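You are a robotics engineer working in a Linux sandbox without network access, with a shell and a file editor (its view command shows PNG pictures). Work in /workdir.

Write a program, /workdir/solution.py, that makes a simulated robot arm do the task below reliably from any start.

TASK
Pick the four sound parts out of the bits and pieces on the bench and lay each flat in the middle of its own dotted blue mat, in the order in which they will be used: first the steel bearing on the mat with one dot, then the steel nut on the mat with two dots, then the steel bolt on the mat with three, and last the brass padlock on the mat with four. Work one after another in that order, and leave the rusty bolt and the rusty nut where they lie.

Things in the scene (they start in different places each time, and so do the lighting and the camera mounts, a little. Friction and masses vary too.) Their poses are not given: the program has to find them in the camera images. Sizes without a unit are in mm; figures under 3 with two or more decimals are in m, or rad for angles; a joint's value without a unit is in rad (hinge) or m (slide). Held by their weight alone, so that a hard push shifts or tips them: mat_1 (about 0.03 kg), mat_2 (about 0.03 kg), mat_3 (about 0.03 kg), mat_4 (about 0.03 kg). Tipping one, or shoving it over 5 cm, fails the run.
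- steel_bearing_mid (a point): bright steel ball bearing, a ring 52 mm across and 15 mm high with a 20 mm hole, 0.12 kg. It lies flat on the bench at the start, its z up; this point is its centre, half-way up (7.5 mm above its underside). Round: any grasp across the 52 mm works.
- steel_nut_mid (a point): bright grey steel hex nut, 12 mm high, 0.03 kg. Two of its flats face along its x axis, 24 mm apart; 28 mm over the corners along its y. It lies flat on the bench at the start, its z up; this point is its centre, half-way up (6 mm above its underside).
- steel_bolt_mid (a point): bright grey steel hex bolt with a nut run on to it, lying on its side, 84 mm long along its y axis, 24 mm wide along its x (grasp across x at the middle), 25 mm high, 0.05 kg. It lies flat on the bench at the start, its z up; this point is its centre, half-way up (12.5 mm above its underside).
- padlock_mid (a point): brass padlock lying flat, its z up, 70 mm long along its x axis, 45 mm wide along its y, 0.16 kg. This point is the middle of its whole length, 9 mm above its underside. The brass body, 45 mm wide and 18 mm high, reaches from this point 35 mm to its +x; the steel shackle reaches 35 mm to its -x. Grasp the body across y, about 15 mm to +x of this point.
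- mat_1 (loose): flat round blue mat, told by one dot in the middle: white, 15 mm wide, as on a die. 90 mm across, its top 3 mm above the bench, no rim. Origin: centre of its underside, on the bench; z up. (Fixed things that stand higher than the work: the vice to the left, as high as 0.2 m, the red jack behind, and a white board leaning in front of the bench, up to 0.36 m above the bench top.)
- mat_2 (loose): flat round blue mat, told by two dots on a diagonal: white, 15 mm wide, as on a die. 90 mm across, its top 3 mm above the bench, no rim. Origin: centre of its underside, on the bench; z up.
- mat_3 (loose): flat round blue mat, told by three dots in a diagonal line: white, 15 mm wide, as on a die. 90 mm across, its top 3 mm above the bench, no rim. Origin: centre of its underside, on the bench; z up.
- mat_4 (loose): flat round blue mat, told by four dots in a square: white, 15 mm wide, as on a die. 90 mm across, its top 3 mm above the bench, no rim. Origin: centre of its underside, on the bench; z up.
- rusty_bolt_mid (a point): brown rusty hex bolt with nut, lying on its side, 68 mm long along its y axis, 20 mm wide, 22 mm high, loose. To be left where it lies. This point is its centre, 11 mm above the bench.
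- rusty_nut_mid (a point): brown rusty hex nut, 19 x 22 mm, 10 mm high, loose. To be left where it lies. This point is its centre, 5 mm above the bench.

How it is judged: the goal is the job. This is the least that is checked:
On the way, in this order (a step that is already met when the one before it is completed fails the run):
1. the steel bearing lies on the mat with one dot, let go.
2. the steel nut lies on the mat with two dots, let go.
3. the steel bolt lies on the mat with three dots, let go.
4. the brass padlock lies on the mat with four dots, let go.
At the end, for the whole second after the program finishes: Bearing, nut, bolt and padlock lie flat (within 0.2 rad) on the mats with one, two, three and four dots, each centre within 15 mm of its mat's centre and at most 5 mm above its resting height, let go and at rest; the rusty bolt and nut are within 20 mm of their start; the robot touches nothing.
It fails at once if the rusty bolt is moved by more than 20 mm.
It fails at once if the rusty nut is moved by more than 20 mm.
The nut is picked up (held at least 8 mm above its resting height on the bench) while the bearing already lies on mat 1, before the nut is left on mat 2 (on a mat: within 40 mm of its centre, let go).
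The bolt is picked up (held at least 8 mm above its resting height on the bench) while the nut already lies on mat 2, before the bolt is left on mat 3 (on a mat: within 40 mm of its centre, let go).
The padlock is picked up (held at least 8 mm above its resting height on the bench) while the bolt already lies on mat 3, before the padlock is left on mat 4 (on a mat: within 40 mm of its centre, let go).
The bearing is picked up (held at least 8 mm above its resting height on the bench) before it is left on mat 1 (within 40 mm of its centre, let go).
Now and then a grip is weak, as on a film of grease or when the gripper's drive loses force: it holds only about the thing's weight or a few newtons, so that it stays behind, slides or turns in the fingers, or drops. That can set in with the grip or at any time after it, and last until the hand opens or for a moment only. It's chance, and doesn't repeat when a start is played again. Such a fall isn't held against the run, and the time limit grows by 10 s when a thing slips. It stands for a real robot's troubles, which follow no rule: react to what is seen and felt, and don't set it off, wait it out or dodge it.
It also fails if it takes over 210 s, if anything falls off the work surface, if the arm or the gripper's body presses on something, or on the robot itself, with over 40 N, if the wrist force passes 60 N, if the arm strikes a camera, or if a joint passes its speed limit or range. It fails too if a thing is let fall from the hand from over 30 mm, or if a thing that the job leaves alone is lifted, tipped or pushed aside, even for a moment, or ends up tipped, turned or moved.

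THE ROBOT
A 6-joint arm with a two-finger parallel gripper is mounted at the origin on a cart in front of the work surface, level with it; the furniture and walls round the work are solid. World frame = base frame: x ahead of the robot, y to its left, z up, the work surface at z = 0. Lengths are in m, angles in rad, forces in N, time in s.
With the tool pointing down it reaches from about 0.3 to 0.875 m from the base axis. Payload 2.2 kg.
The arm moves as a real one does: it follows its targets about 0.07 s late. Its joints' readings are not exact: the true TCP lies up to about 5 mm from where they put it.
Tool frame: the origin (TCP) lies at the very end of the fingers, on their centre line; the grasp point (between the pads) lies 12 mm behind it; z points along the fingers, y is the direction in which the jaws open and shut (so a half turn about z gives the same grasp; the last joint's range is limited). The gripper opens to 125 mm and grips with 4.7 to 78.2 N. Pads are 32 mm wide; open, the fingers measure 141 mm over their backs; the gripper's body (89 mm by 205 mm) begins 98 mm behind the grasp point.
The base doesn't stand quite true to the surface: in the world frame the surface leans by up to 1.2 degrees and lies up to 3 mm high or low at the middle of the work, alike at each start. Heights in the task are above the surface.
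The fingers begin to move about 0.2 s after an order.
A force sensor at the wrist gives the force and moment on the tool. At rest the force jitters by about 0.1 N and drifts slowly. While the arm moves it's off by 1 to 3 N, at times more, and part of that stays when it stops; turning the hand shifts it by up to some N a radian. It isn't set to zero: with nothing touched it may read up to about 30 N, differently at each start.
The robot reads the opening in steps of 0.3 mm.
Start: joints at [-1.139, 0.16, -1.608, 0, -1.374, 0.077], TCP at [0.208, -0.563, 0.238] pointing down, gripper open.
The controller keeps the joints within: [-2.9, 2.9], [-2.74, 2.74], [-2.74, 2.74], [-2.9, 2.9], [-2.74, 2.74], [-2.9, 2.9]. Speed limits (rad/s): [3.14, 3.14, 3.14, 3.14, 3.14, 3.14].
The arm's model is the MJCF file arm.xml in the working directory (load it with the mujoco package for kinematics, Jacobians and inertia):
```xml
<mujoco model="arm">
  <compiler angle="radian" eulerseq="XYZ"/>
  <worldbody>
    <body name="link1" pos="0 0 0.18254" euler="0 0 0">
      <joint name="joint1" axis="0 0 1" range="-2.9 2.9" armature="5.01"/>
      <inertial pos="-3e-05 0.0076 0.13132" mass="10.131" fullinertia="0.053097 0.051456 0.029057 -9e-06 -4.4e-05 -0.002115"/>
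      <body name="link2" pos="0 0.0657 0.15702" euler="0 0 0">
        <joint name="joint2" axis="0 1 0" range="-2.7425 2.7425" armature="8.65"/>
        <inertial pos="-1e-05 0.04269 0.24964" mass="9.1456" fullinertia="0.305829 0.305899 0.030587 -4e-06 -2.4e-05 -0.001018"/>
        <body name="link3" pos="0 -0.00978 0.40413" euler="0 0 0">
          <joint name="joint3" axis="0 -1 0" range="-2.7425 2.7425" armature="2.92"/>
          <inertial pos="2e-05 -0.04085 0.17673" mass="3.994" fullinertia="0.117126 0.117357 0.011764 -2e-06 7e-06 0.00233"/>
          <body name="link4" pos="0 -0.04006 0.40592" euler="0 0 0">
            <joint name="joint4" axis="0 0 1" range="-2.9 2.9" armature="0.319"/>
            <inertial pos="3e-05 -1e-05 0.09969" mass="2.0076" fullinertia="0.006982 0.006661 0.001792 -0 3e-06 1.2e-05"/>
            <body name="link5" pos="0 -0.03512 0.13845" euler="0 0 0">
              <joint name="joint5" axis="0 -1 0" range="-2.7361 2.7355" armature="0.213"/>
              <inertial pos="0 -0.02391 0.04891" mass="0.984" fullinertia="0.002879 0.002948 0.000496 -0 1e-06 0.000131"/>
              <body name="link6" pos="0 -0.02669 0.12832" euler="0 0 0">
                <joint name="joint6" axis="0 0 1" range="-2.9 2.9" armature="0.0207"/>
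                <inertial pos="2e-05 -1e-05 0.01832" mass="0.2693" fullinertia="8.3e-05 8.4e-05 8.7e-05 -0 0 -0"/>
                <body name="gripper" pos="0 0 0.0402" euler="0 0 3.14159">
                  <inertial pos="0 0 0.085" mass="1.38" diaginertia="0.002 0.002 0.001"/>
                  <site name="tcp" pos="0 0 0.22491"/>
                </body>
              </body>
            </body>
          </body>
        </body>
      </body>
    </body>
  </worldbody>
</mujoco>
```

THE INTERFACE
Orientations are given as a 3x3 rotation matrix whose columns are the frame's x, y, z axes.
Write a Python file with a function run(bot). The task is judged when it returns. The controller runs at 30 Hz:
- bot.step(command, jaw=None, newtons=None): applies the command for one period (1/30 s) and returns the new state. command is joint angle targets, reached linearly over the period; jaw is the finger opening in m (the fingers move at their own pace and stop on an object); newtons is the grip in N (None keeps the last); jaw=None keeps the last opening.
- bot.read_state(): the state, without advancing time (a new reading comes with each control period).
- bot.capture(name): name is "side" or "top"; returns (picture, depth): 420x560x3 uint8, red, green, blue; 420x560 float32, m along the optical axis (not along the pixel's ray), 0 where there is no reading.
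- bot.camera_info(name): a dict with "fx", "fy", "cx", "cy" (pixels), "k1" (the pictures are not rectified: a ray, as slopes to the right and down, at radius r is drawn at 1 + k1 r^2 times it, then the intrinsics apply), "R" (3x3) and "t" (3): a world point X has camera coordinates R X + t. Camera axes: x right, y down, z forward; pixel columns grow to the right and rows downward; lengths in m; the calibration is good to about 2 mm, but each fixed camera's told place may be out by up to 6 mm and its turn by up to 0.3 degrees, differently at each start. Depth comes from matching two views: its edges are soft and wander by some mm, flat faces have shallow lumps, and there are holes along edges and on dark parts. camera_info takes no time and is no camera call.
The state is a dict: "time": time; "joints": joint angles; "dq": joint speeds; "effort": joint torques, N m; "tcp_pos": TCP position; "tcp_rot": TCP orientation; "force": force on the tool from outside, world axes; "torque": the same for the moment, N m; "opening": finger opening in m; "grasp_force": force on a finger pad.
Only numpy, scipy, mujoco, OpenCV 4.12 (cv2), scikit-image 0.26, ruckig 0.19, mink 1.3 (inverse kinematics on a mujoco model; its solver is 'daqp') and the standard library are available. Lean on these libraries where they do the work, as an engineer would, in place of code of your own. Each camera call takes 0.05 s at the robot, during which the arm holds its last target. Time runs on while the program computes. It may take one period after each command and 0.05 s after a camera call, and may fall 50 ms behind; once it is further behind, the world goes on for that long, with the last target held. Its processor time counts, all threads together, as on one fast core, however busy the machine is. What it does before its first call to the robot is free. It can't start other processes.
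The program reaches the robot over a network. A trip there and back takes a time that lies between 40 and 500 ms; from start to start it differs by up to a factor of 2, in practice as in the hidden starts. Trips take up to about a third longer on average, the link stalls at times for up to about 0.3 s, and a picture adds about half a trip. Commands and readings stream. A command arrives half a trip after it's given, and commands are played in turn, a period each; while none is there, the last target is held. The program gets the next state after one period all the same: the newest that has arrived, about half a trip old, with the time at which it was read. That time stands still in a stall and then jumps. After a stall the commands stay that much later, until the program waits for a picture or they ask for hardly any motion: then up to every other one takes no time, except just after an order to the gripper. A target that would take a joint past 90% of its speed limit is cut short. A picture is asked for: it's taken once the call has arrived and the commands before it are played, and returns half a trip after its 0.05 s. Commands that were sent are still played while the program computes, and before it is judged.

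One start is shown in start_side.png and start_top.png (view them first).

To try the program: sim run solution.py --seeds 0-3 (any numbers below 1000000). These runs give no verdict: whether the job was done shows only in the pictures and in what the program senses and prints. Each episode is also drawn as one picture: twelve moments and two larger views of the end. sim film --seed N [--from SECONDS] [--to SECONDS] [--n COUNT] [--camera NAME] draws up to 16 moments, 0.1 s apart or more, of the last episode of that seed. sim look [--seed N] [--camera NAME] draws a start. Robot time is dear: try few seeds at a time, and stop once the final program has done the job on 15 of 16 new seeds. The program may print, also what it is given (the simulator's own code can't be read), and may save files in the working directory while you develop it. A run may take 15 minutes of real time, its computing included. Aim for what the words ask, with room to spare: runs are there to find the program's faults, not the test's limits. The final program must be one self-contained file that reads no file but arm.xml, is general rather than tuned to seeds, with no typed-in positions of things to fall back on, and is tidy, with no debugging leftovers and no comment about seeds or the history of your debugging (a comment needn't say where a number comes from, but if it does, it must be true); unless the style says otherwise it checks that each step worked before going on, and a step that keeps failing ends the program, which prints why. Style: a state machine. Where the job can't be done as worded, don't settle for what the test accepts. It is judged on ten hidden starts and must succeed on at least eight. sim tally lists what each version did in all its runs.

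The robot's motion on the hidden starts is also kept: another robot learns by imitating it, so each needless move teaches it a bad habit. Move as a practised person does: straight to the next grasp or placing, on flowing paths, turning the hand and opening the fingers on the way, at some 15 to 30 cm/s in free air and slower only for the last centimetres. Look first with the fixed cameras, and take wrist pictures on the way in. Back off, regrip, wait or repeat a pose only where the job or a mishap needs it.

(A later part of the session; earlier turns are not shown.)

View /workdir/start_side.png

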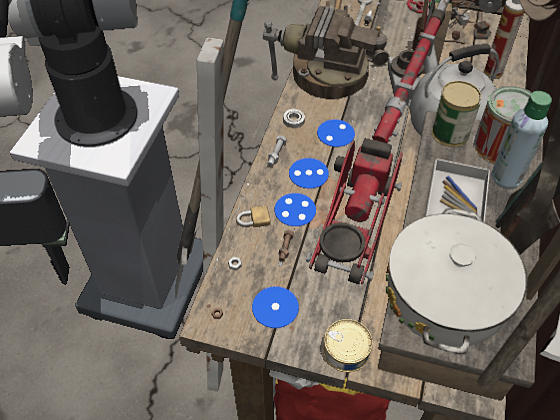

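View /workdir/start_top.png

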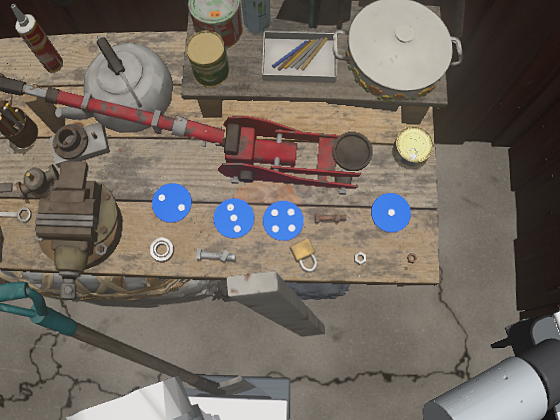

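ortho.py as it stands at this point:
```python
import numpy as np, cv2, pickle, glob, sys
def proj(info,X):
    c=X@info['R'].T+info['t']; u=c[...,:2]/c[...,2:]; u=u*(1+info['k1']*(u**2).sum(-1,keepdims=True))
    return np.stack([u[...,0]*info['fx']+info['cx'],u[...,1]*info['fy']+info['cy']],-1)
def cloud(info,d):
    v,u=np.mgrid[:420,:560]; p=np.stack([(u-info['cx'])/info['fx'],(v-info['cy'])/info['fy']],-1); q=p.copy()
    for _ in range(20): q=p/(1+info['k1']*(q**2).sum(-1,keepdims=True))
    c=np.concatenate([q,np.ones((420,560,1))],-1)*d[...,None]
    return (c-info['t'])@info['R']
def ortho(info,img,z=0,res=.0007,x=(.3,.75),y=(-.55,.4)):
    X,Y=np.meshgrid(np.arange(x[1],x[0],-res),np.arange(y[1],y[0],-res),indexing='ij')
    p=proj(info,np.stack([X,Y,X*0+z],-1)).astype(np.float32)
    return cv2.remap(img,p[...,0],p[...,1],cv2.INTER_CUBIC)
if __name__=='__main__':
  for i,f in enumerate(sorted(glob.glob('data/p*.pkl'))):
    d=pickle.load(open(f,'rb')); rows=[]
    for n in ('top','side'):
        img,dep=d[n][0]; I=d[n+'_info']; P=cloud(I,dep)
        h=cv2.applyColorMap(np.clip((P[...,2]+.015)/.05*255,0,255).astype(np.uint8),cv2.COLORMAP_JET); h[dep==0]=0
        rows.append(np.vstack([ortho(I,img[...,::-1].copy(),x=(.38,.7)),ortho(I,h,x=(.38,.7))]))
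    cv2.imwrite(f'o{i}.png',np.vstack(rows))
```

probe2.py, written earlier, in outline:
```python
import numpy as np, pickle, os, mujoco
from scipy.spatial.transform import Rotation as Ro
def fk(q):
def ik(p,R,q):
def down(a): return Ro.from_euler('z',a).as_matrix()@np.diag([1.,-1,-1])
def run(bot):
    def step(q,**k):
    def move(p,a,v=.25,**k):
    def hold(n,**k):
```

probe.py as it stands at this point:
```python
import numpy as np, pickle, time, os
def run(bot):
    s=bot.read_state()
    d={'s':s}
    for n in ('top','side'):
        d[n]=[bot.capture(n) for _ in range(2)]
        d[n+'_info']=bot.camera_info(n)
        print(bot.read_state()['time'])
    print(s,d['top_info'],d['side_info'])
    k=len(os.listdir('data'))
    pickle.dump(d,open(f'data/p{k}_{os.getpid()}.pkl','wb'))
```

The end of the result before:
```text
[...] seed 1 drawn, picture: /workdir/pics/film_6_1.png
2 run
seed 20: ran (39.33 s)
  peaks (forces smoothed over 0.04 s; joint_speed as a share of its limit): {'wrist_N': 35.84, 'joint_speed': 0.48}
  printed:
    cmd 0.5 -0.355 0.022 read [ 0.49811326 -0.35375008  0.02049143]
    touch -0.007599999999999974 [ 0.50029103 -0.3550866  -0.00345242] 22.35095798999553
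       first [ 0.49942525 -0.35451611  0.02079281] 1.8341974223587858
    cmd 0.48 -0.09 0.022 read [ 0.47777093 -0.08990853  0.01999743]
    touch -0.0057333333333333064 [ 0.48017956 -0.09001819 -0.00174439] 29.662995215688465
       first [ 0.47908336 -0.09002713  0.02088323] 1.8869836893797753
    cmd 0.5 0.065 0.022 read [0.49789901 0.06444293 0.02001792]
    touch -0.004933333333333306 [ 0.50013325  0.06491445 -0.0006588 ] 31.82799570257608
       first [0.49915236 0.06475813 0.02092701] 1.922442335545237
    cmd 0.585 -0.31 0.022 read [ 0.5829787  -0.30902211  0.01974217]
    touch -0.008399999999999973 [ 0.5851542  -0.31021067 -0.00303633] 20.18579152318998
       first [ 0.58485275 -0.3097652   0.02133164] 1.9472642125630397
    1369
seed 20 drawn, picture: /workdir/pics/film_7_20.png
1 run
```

```bash
cd /workdir; cat > a2.py <<'E'
from ortho import *
from probe2 import fk
D=pickle.load(open('data/q1335.pkl','rb'))
cv2.imwrite('m.png',np.vstack([np.hstack([c[1][0],c[2][0]]) for c in D['caps']])[...,::-1])
for i,(q,s) in enumerate(D['log'][:330]):
    if i%4==0: print(i,round(s['time'],3),(fk(q)[0]*1000).round(1),(s['tcp_pos']*1000).round(1),s['force'].round(1),round(s['opening'],4),round(s['grasp_force'],1))
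# cloud in tool frame
ims=[]
for s,t,sd in D['caps']:
    im=np.full((700,800,3),255,np.uint8)
    for n,c,col in(('top',t,(255,0,0)),('side',sd,(0,0,255))):
        P=cloud(D[n+'_info'],c[1])[c[1]>0]; L=(P-s['tcp_pos'])@s['tcp_rot']
        L=L[(abs(L[:,0])<.19)&(abs(L[:,1])<.19)&(L[:,2]<.02)&(L[:,2]>-.65)]*1000
        for a in (0,1): im[(670+L[:,2]).astype(int),(200+400*a+L[:,a]).astype(int)]=col
    for z in range(0,650,50): cv2.line(im,(0,670-z),(800,670-z),(0,160,0))
    for x in range(0,800,50): cv2.line(im,(x,0),(x,700),(0,160,0))
    ims.append(im)
cv2.imwrite('h.png',np.hstack(ims[:2]))
E
python a2.py
```

View /workdir/m.png

View /workdir/h.png

View /workdir/pics/film_6_0.png

```text
0 1.017 [ 208.7 -562.2  238.4] [ 206.9 -556.8  229.2] [  5.3  10.1 -17.9] 0.1249 0.0
4 1.133 [ 213.2 -559.1  236.6] [ 206.9 -556.9  229.2] [  5.4  10.2 -17.6] 0.1249 0.0
8 1.283 [ 222.9 -552.2  232.6] [ 206.9 -556.8  229.2] [  5.4  10.1 -17.6] 0.1249 0.0
12 1.4 [ 237.2 -542.   226.8] [ 206.9 -556.8  229.1] [  5.4  10.4 -17.8] 0.1249 0.0
16 1.558 [ 255.3 -529.1  219.4] [ 208.7 -556.6  230.8] [  3.4  10.7 -17.7] 0.1249 0.0
20 1.667 [ 276.5 -514.   210.8] [ 216.7 -555.5  233.1] [  5.5   9.4 -16.7] 0.1249 0.0
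24 1.8 [ 300.  -497.3  201.3] [ 229.6 -546.8  229.1] [  4.   10.7 -17.8] 0.1249 0.0
28 1.95 [ 325.1 -479.5  191.1] [ 248.3 -533.3  221.6] [  6.7  10.3 -18.2] 0.1249 0.0
32 2.083 [ 351.  -461.   180.5] [ 268.5 -518.9  213.5] [  4.5  10.  -17.6] 0.1249 0.0
36 2.2 [ 377.  -442.5  170. ] [ 288.3 -504.8  205.5] [  3.3   9.7 -17.2] 0.1249 0.0
40 2.358 [ 402.4 -424.5  159.7] [ 317.5 -484.   194.4] [  4.3  10.7 -18.2] 0.1249 0.0
44 2.483 [ 426.4 -407.4  149.9] [ 341.8 -467.   185. ] [  4.6   9.8 -18.2] 0.1249 0.0
48 2.617 [ 448.2 -391.9  141.1] [ 367.9 -448.4  174.4] [  5.4   9.9 -17.9] 0.1249 0.0
52 2.742 [ 467.1 -378.4  133.4] [ 392.  -431.1  164.5] [  7.1  12.3 -19.9] 0.1249 0.0
56 2.875 [ 482.5 -367.5  127.1] [ 414.6 -414.5  154.6] [  6.5   8.7 -17.2] 0.1249 0.0
60 2.992 [ 493.4 -359.7  122.7] [ 433.7 -398.9  144.9] [  5.2   8.3 -17.7] 0.1249 0.0
64 3.15 [ 499.2 -355.5  120.3] [ 458.3 -381.6  135.1] [  6.4  10.4 -18.2] 0.1249 0.0
68 3.283 [ 500. -355.  120.] [ 475.2 -369.3  128. ] [  6.7  10.  -17.9] 0.1249 0.0
72 3.425 [ 500. -355.  120.] [ 488.8 -359.7  122.4] [  5.4  10.5 -17.4] 0.1249 0.0
76 3.558 [ 500. -355.  120.] [ 497.3 -355.1  120. ] [  6.7   9.6 -18.3] 0.1249 0.0
80 3.692 [ 500. -355.  120.] [ 499.7 -354.4  119.6] [  6.   10.  -18.1] 0.1249 0.0
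84 4.967 [ 500.  -355.   119.5] [ 500.1 -354.9  120. ] [  5.8  10.2 -17.8] 0.1249 0.0
88 5.108 [ 500.  -355.   117.6] [ 500.  -355.1  120. ] [  5.5   9.9 -17.8] 0.1249 0.0
92 5.233 [ 500.  -355.   114.5] [ 500.  -355.2  120. ] [  5.8  10.  -17.6] 0.1249 0.0
96 5.375 [ 500.  -355.   110.4] [ 500.2 -355.3  120. ] [  5.5  10.6 -17.5] 0.1249 0.0
100 5.5 [ 500.  -355.   105.7] [ 500.9 -355.7  118.9] [  4.8   9.5 -17.6] 0.1121 0.0
104 5.642 [ 500.  -355.   100.6] [ 501.7 -356.3  117.1] [  4.3  10.3 -17.3] 0.0749 0.0
108 5.767 [ 500.  -355.    95.6] [ 501.8 -356.3  113.6] [  5.9   9.6 -17.2] 0.0611 0.0
112 5.908 [ 500.  -355.    90.8] [ 501.7 -356.2  108.6] [  5.4   9.4 -16.9] 0.0602 0.0
116 6.025 [ 500.  -355.    86.5] [ 501.7 -356.2  104.3] [  4.4  11.1 -16.5] 0.0599 0.0
120 6.175 [ 500.  -355.    83.1] [ 501.8 -356.3   98.9] [  3.    9.8 -15.6] 0.0599 0.0
124 6.3 [ 500.  -355.    80.8] [ 501.7 -356.2   94.1] [  2.    8.7 -17.4] 0.0599 0.0
128 6.442 [ 500. -355.   80.] [ 501.7 -356.2   89.3] [  2.4   9.9 -18.5] 0.0599 0.0
132 6.567 [ 500. -355.   80.] [ 501.7 -356.3   85.8] [  1.5   8.4 -18.1] 0.0599 0.0
136 6.708 [ 500. -355.   80.] [ 501.7 -356.2   82.9] [  3.9   9.7 -17. ] 0.0599 0.0
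140 6.817 [ 500. -355.   80.] [ 501.7 -356.2   81.7] [  2.6   9.2 -18. ] 0.0599 0.0
144 8.125 [ 500.  -355.    79.9] [ 500.  -355.1   79.9] [  2.7   9.5 -17.7] 0.0599 0.0
148 8.275 [ 500.  -355.    77.4] [ 500.  -355.1   80. ] [  2.9   9.5 -17.9] 0.0599 0.0
152 8.408 [ 500.  -355.    73.5] [ 500.  -355.    79.9] [  2.7   9.4 -17.7] 0.0599 0.0
156 8.5 [ 500.  -355.    70.5] [ 500.  -355.1   80. ] [  2.9   9.6 -17.7] 0.0599 0.0
160 8.675 [ 500.  -355.    67.7] [ 500.4 -355.3   78.6] [  3.    8.9 -17.7] 0.0589 0.0
164 8.8 [ 500.  -355.    53.1] [ 499.9 -355.    74.3] [  3.1   9.5 -18. ] 0.0322 0.0
168 8.908 [ 500.  -355.    34.4] [ 499.5 -354.8   71.1] [  2.5   9.1 -17.8] 0.0061 0.0
172 9.05 [ 500.  -355.    22.6] [ 499.9 -355.    69.6] [  1.7   8.9 -17.2] 0.0006 0.0
176 9.2 [ 500. -355.   22.] [ 501.8 -356.2   61.3] [  3.4   7.8 -16.4] 0.0006 0.0
180 9.308 [ 500. -355.   22.] [ 499.9 -355.    44.3] [  2.3   8.3 -18.6] 0.0006 0.0
184 9.45 [ 500. -355.   22.] [ 498.3 -354.    24.7] [  2.6   9.5 -18. ] 0.0006 0.0
188 9.6 [ 500. -355.   22.] [ 498.7 -354.2   20.2] [  3.2   8.8 -16.5] 0.0006 0.0
192 9.725 [ 500.  -355.    20.9] [ 499.2 -354.6   21. ] [  1.9   9.2 -18.3] 0.0006 0.0
196 9.875 [ 500.  -355.    19.9] [ 499.8 -354.9   21.7] [  2.8   9.  -17.3] 0.0006 0.0
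200 10.0 [ 500.  -355.    18.8] [ 499.7 -354.9   21.7] [  2.8   9.  -17.3] 0.0006 0.0
204 10.133 [ 500.  -355.    17.7] [ 499.6 -354.8   21.6] [  2.6   9.2 -17.6] 0.0006 0.0
208 10.275 [ 500.  -355.    16.7] [ 500.3 -355.2   21.1] [  2.5   8.5 -17.1] 0.0006 0.0
212 10.383 [ 500.  -355.    15.6] [ 500.1 -355.1   19.8] [  2.5   9.1 -17.5] 0.0006 0.0
216 10.533 [ 500.  -355.    14.5] [ 500.3 -355.2   18.6] [  2.8   9.3 -17.4] 0.0006 0.0
220 10.675 [ 500.  -355.    13.5] [ 500.6 -355.4   17.5] [  2.9   9.1 -17. ] 0.0006 0.0
224 10.808 [ 500.  -355.    12.4] [ 500.7 -355.5   16.5] [  2.5   9.  -17.1] 0.0006 0.0
228 10.942 [ 500.  -355.    11.3] [ 500.7 -355.4   15.4] [  2.8   9.1 -17.6] 0.0006 0.0
232 11.05 [ 500.  -355.    10.3] [ 500.2 -355.2   14.2] [  3.2   9.5 -17.7] 0.0006 0.0
236 11.2 [ 500.  -355.     9.2] [ 500.1 -355.1   12.9] [  2.2   9.5 -18. ] 0.0006 0.0
240 11.342 [ 500.  -355.     8.1] [ 500.1 -355.1   11.8] [  2.2   9.4 -18.1] 0.0006 0.0
244 11.467 [ 500.  -355.     7.1] [ 500.  -355.    10.7] [  2.3   9.2 -18.3] 0.0006 0.0
248 11.6 [ 500. -355.    6.] [ 500.  -355.     9.7] [  2.3   9.4 -17.7] 0.0006 0.0
252 11.725 [ 500.  -355.     4.9] [ 500.  -355.     8.7] [  2.8   9.1 -17.3] 0.0006 0.0
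256 11.867 [ 500.  -355.     3.9] [ 500.  -355.     7.5] [  2.3   9.1 -17.8] 0.0006 0.0
260 12.008 [ 500.  -355.     2.8] [ 500.  -355.     6.4] [  3.    9.  -18.2] 0.0006 0.0
264 12.142 [ 500.  -355.     1.7] [ 500.  -355.     5.2] [  3.1   9.2 -17.9] 0.0006 0.0
268 12.25 [ 500.  -355.     0.7] [ 500.  -355.     4.4] [  2.9   9.8 -17.7] 0.0006 0.0
272 12.383 [ 5.00e+02 -3.55e+02 -4.00e-01] [ 500.  -355.     3.4] [  2.4   9.8 -17.5] 0.0006 0.0
276 12.525 [ 500.  -355.    -1.5] [ 500.  -355.     2.3] [  2.7   9.9 -17.6] 0.0006 0.0
280 12.675 [ 500.  -355.    -2.5] [ 500. -355.    1.] [  2.7   9.4 -17.7] 0.0006 0.0
284 12.8 [ 500.  -355.    -3.6] [ 5.00e+02 -3.55e+02  1.00e-01] [  2.8   9.9 -17.6] 0.0006 0.0
288 12.942 [ 500.  -355.    -4.7] [ 499.9 -355.    -1.1] [  2.9   9.2 -17.5] 0.0006 0.0
292 13.058 [ 500.  -355.    -5.7] [ 500.1 -354.8   -2. ] [  3.1   9.4 -17.4] 0.0006 0.0
296 13.208 [ 500.  -355.    -6.8] [ 500.1 -354.9   -3.2] [  3.    9.2 -17.3] 0.0006 0.0
300 13.342 [ 500.  -355.    -7.9] [ 500.2 -355.1   -3.4] [  1.7  10.3 -11.3] 0.0006 3.0
304 13.467 [ 500.  -355.    -7.9] [ 500.2 -355.1   -3.4] [ 0.3 11.8 -4.5] 0.0006 6.5
308 13.592 [ 500.  -355.    -7.9] [ 500.2 -355.1   -3.5] [-0.6 13.   1. ] 0.0006 9.3
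312 13.725 [ 500.  -355.    -7.9] [ 500.3 -355.1   -3.5] [-2.  14.1  7.1] 0.0006 12.3
316 13.858 [ 500.  -355.    -7.9] [ 500.3 -355.1   -3.5] [-2.2 14.6  9.4] 0.0006 13.5
320 14.008 [ 500.  -355.    -7.9] [ 500.3 -355.1   -3.5] [-2.2 14.8  9.5] 0.0006 13.5
324 14.133 [ 500.  -355.    -7.9] [ 500.3 -355.1   -3.5] [-2.  14.7  9.4] 0.0006 13.5
328 15.45 [ 500.  -355.    -6.9] [ 500.2 -355.1   -3.5] [-2.  14.8  9.5] 0.0006 13.5
```

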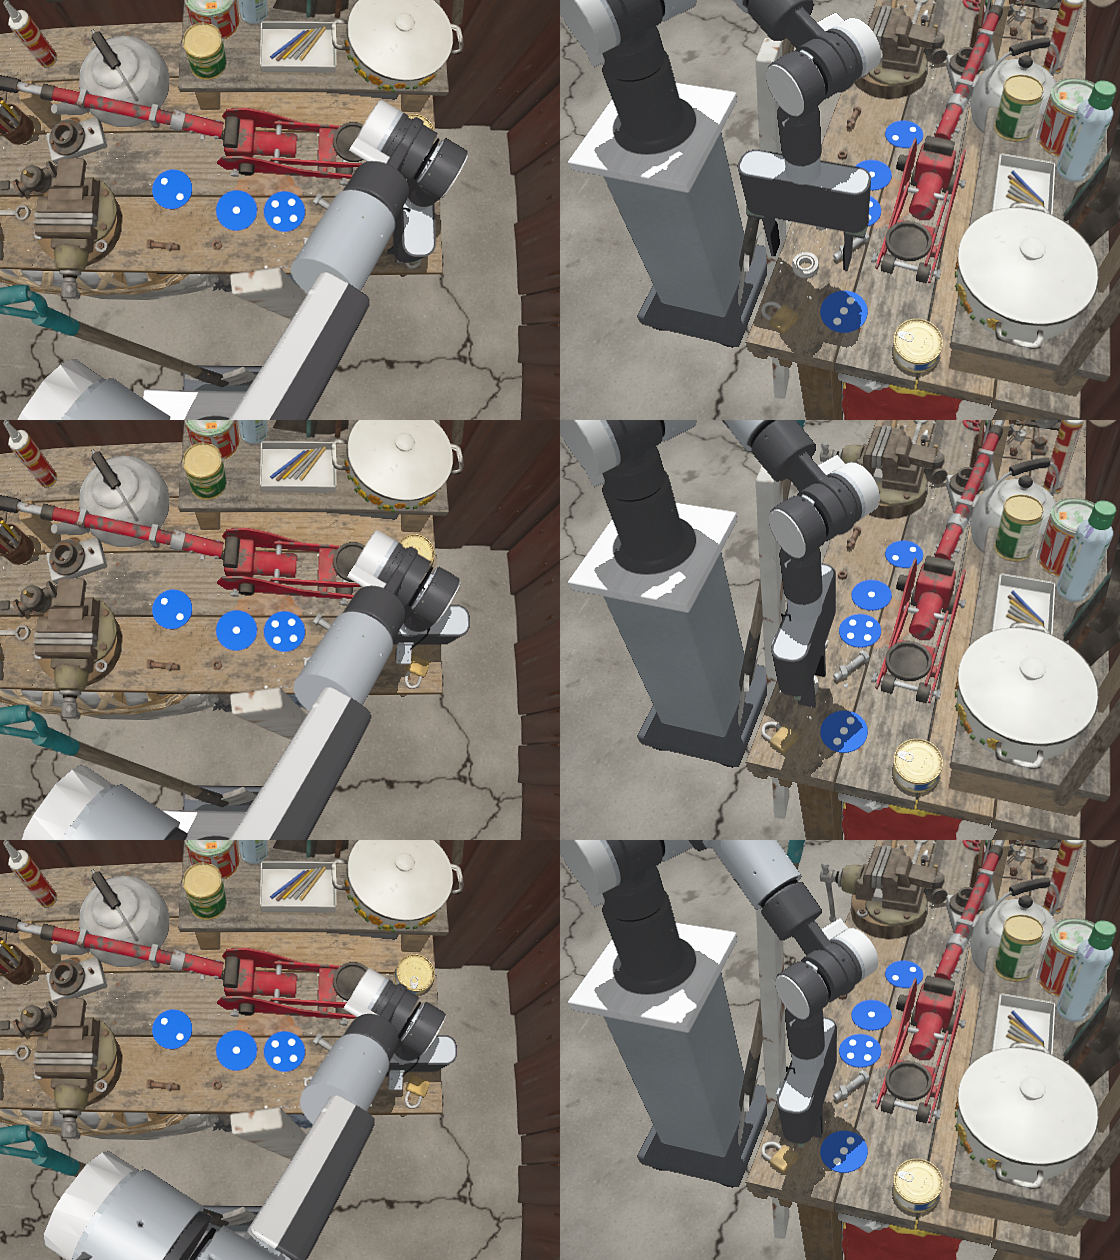

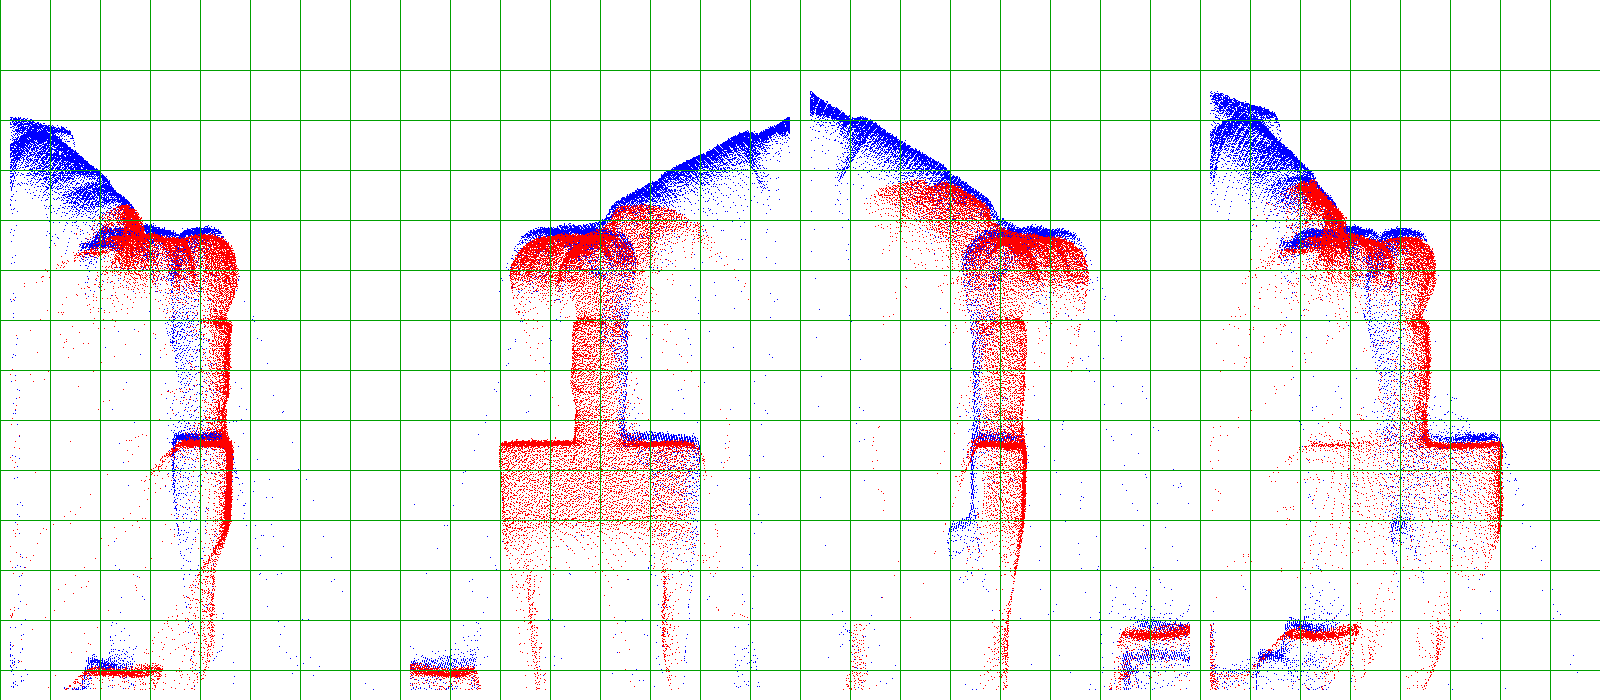

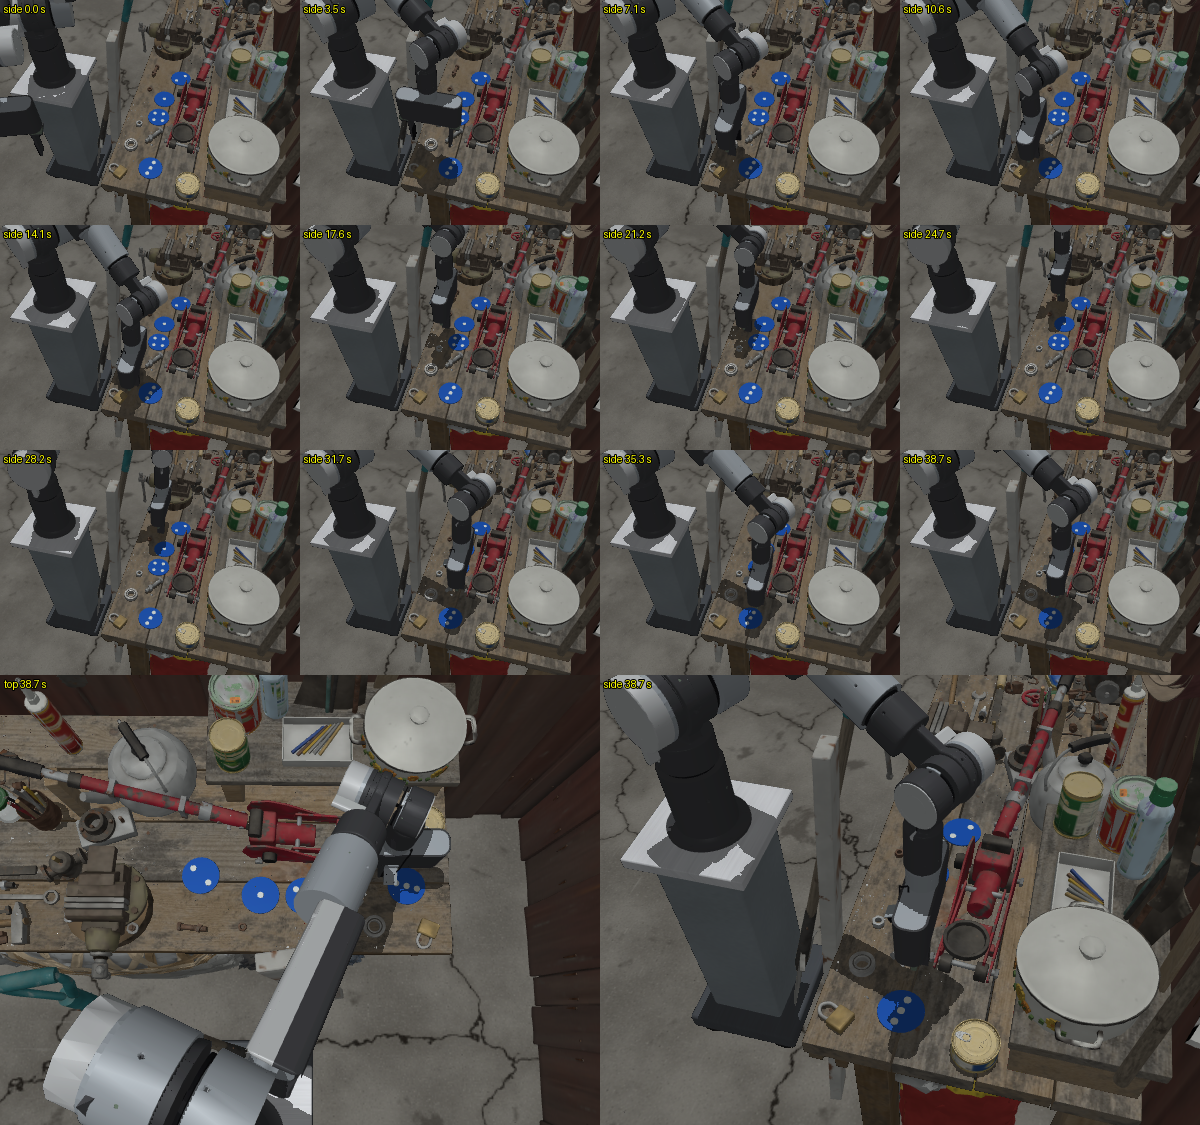

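```bash
cd /workdir; cat > probe.py <<'E'
import pickle, os
def run(bot):
    d={}
    for n in ('top','side'):
        d[n]=[bot.capture(n)]
        d[n+'_info']=bot.camera_info(n)
    pickle.dump(d,open(f'data/r{os.getpid()}.pkl','wb')); print(os.getpid())
E
sim run probe.py --seeds 6,9,14,17,22,23,25,27 | grep -v peaks; cat > a3.py <<'E'
from ortho import *
rows=[]
for f in sorted(glob.glob('data/[qr]*.pkl')):
    d=pickle.load(open(f,'rb')); r=[]
    for n in('top','side'):
        o=ortho(d[n+'_info'],d[n][0][0],z=.008,res=.0015,x=(.41,.61),y=(-.5,.22)).astype(np.float32)
        c=np.log((o[...,2]+3)/(o[...,0]+3)); c-=np.median(c)
        r+= [o[...,::-1].astype(np.uint8),cv2.cvtColor(np.clip(128+c*350,0,255).astype(np.uint8),cv2.COLOR_GRAY2BGR)]
    rows.append(np.hstack(r))
cv2.imwrite('m.png',np.vstack(rows))
E
python a3.py
```

View /workdir/m.png

```text
seed 6: ran (2.21 s)
  printed:
    1445
seed 9: ran (2.49 s)
  printed:
    1441
seed 14: ran (2.49 s)
  printed:
    1443
seed 17: ran (2.13 s)
  printed:
    1440
seed 22: ran (2.5 s)
  printed:
    1472
seed 23: ran (2.41 s)
  printed:
    1476
seed 25: ran (2.29 s)
  printed:
    1479
seed 27: ran (2.2 s)
  printed:
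    1482
8 run
```

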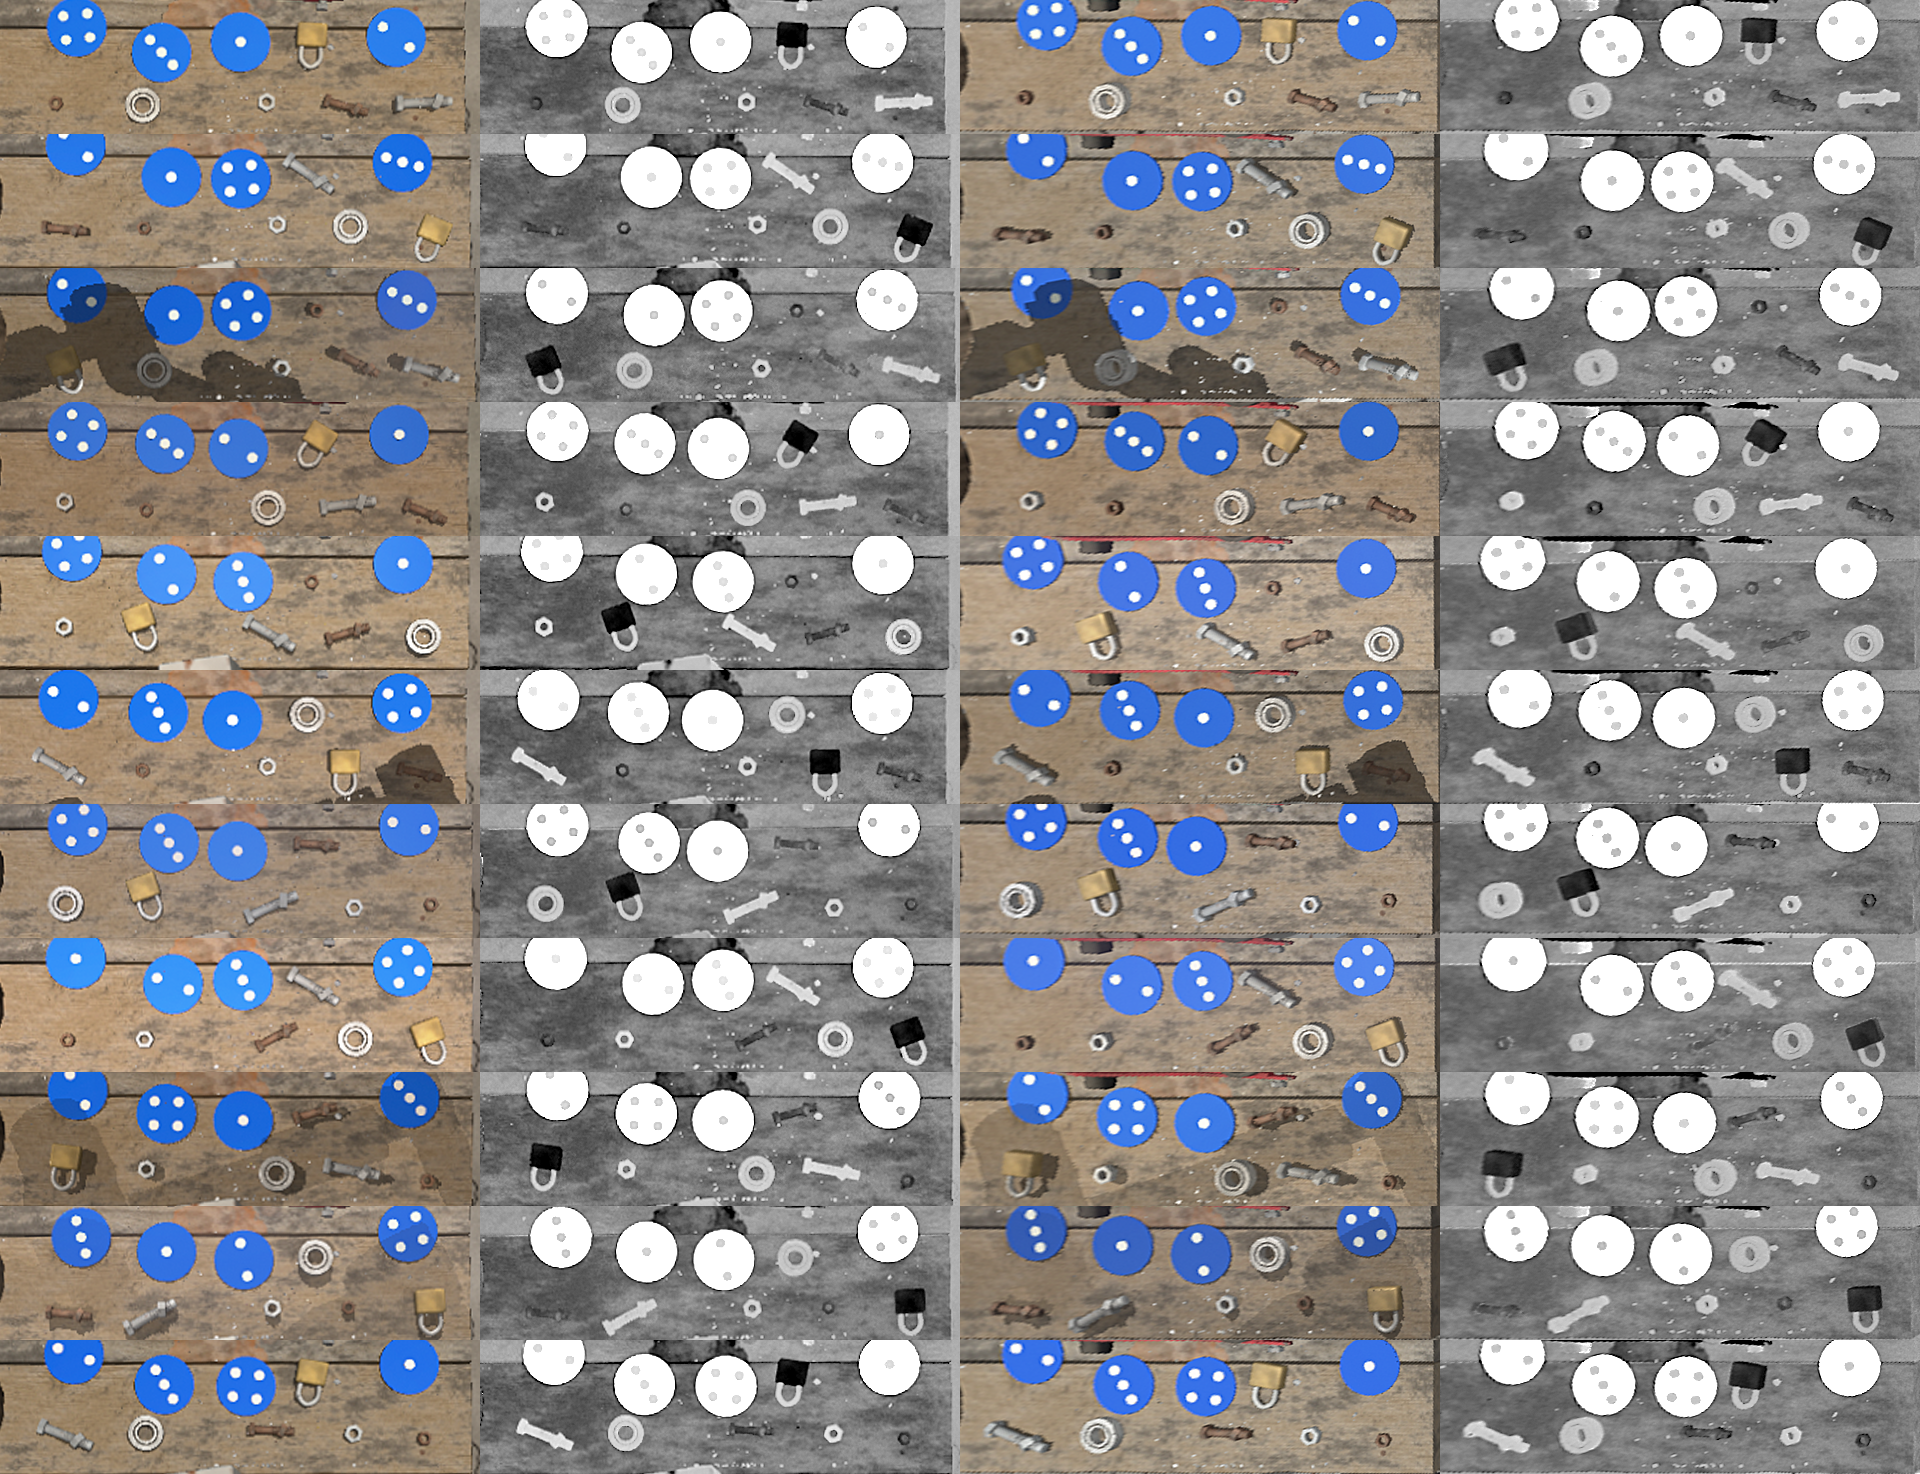

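```bash
cd /workdir; cat > a4.py <<'E'
from ortho import *
rows=[]
for f in ['data/q1334.pkl','data/q1369.pkl']:
    d=pickle.load(open(f,'rb'))
    for n in('top',):
        o=ortho(d[n+'_info'],d[n][0][0],z=.012,res=.00025,x=(.42,.61),y=(-.48,-.03)).astype(np.float32)+3
        c=np.log(o[...,2]/o[...,0]); g=np.log(o[...,1]/o[...,0]); print(np.median(c),np.median(g))
        if f.endswith('4.pkl'):
            im=np.clip(o[...,::-1],0,255).astype(np.uint8); im[::40,::4]=255; im[::4,::40]=255; rows.append(im)
        h=g-.45*c
        rows.append(cv2.resize(np.hstack([cv2.cvtColor(np.clip(128+(k-np.median(k))*s,0,255).astype(np.uint8),cv2.COLOR_GRAY2BGR) for k,s in((g,700),(h,1200))]),None,fx=.5,fy=.5))
cv2.imwrite('m.png',np.vstack(rows))
E
python a4.py
```

View /workdir/m.png

```text
-0.33508432 -0.13453089
-0.26147965 -0.11279551
```

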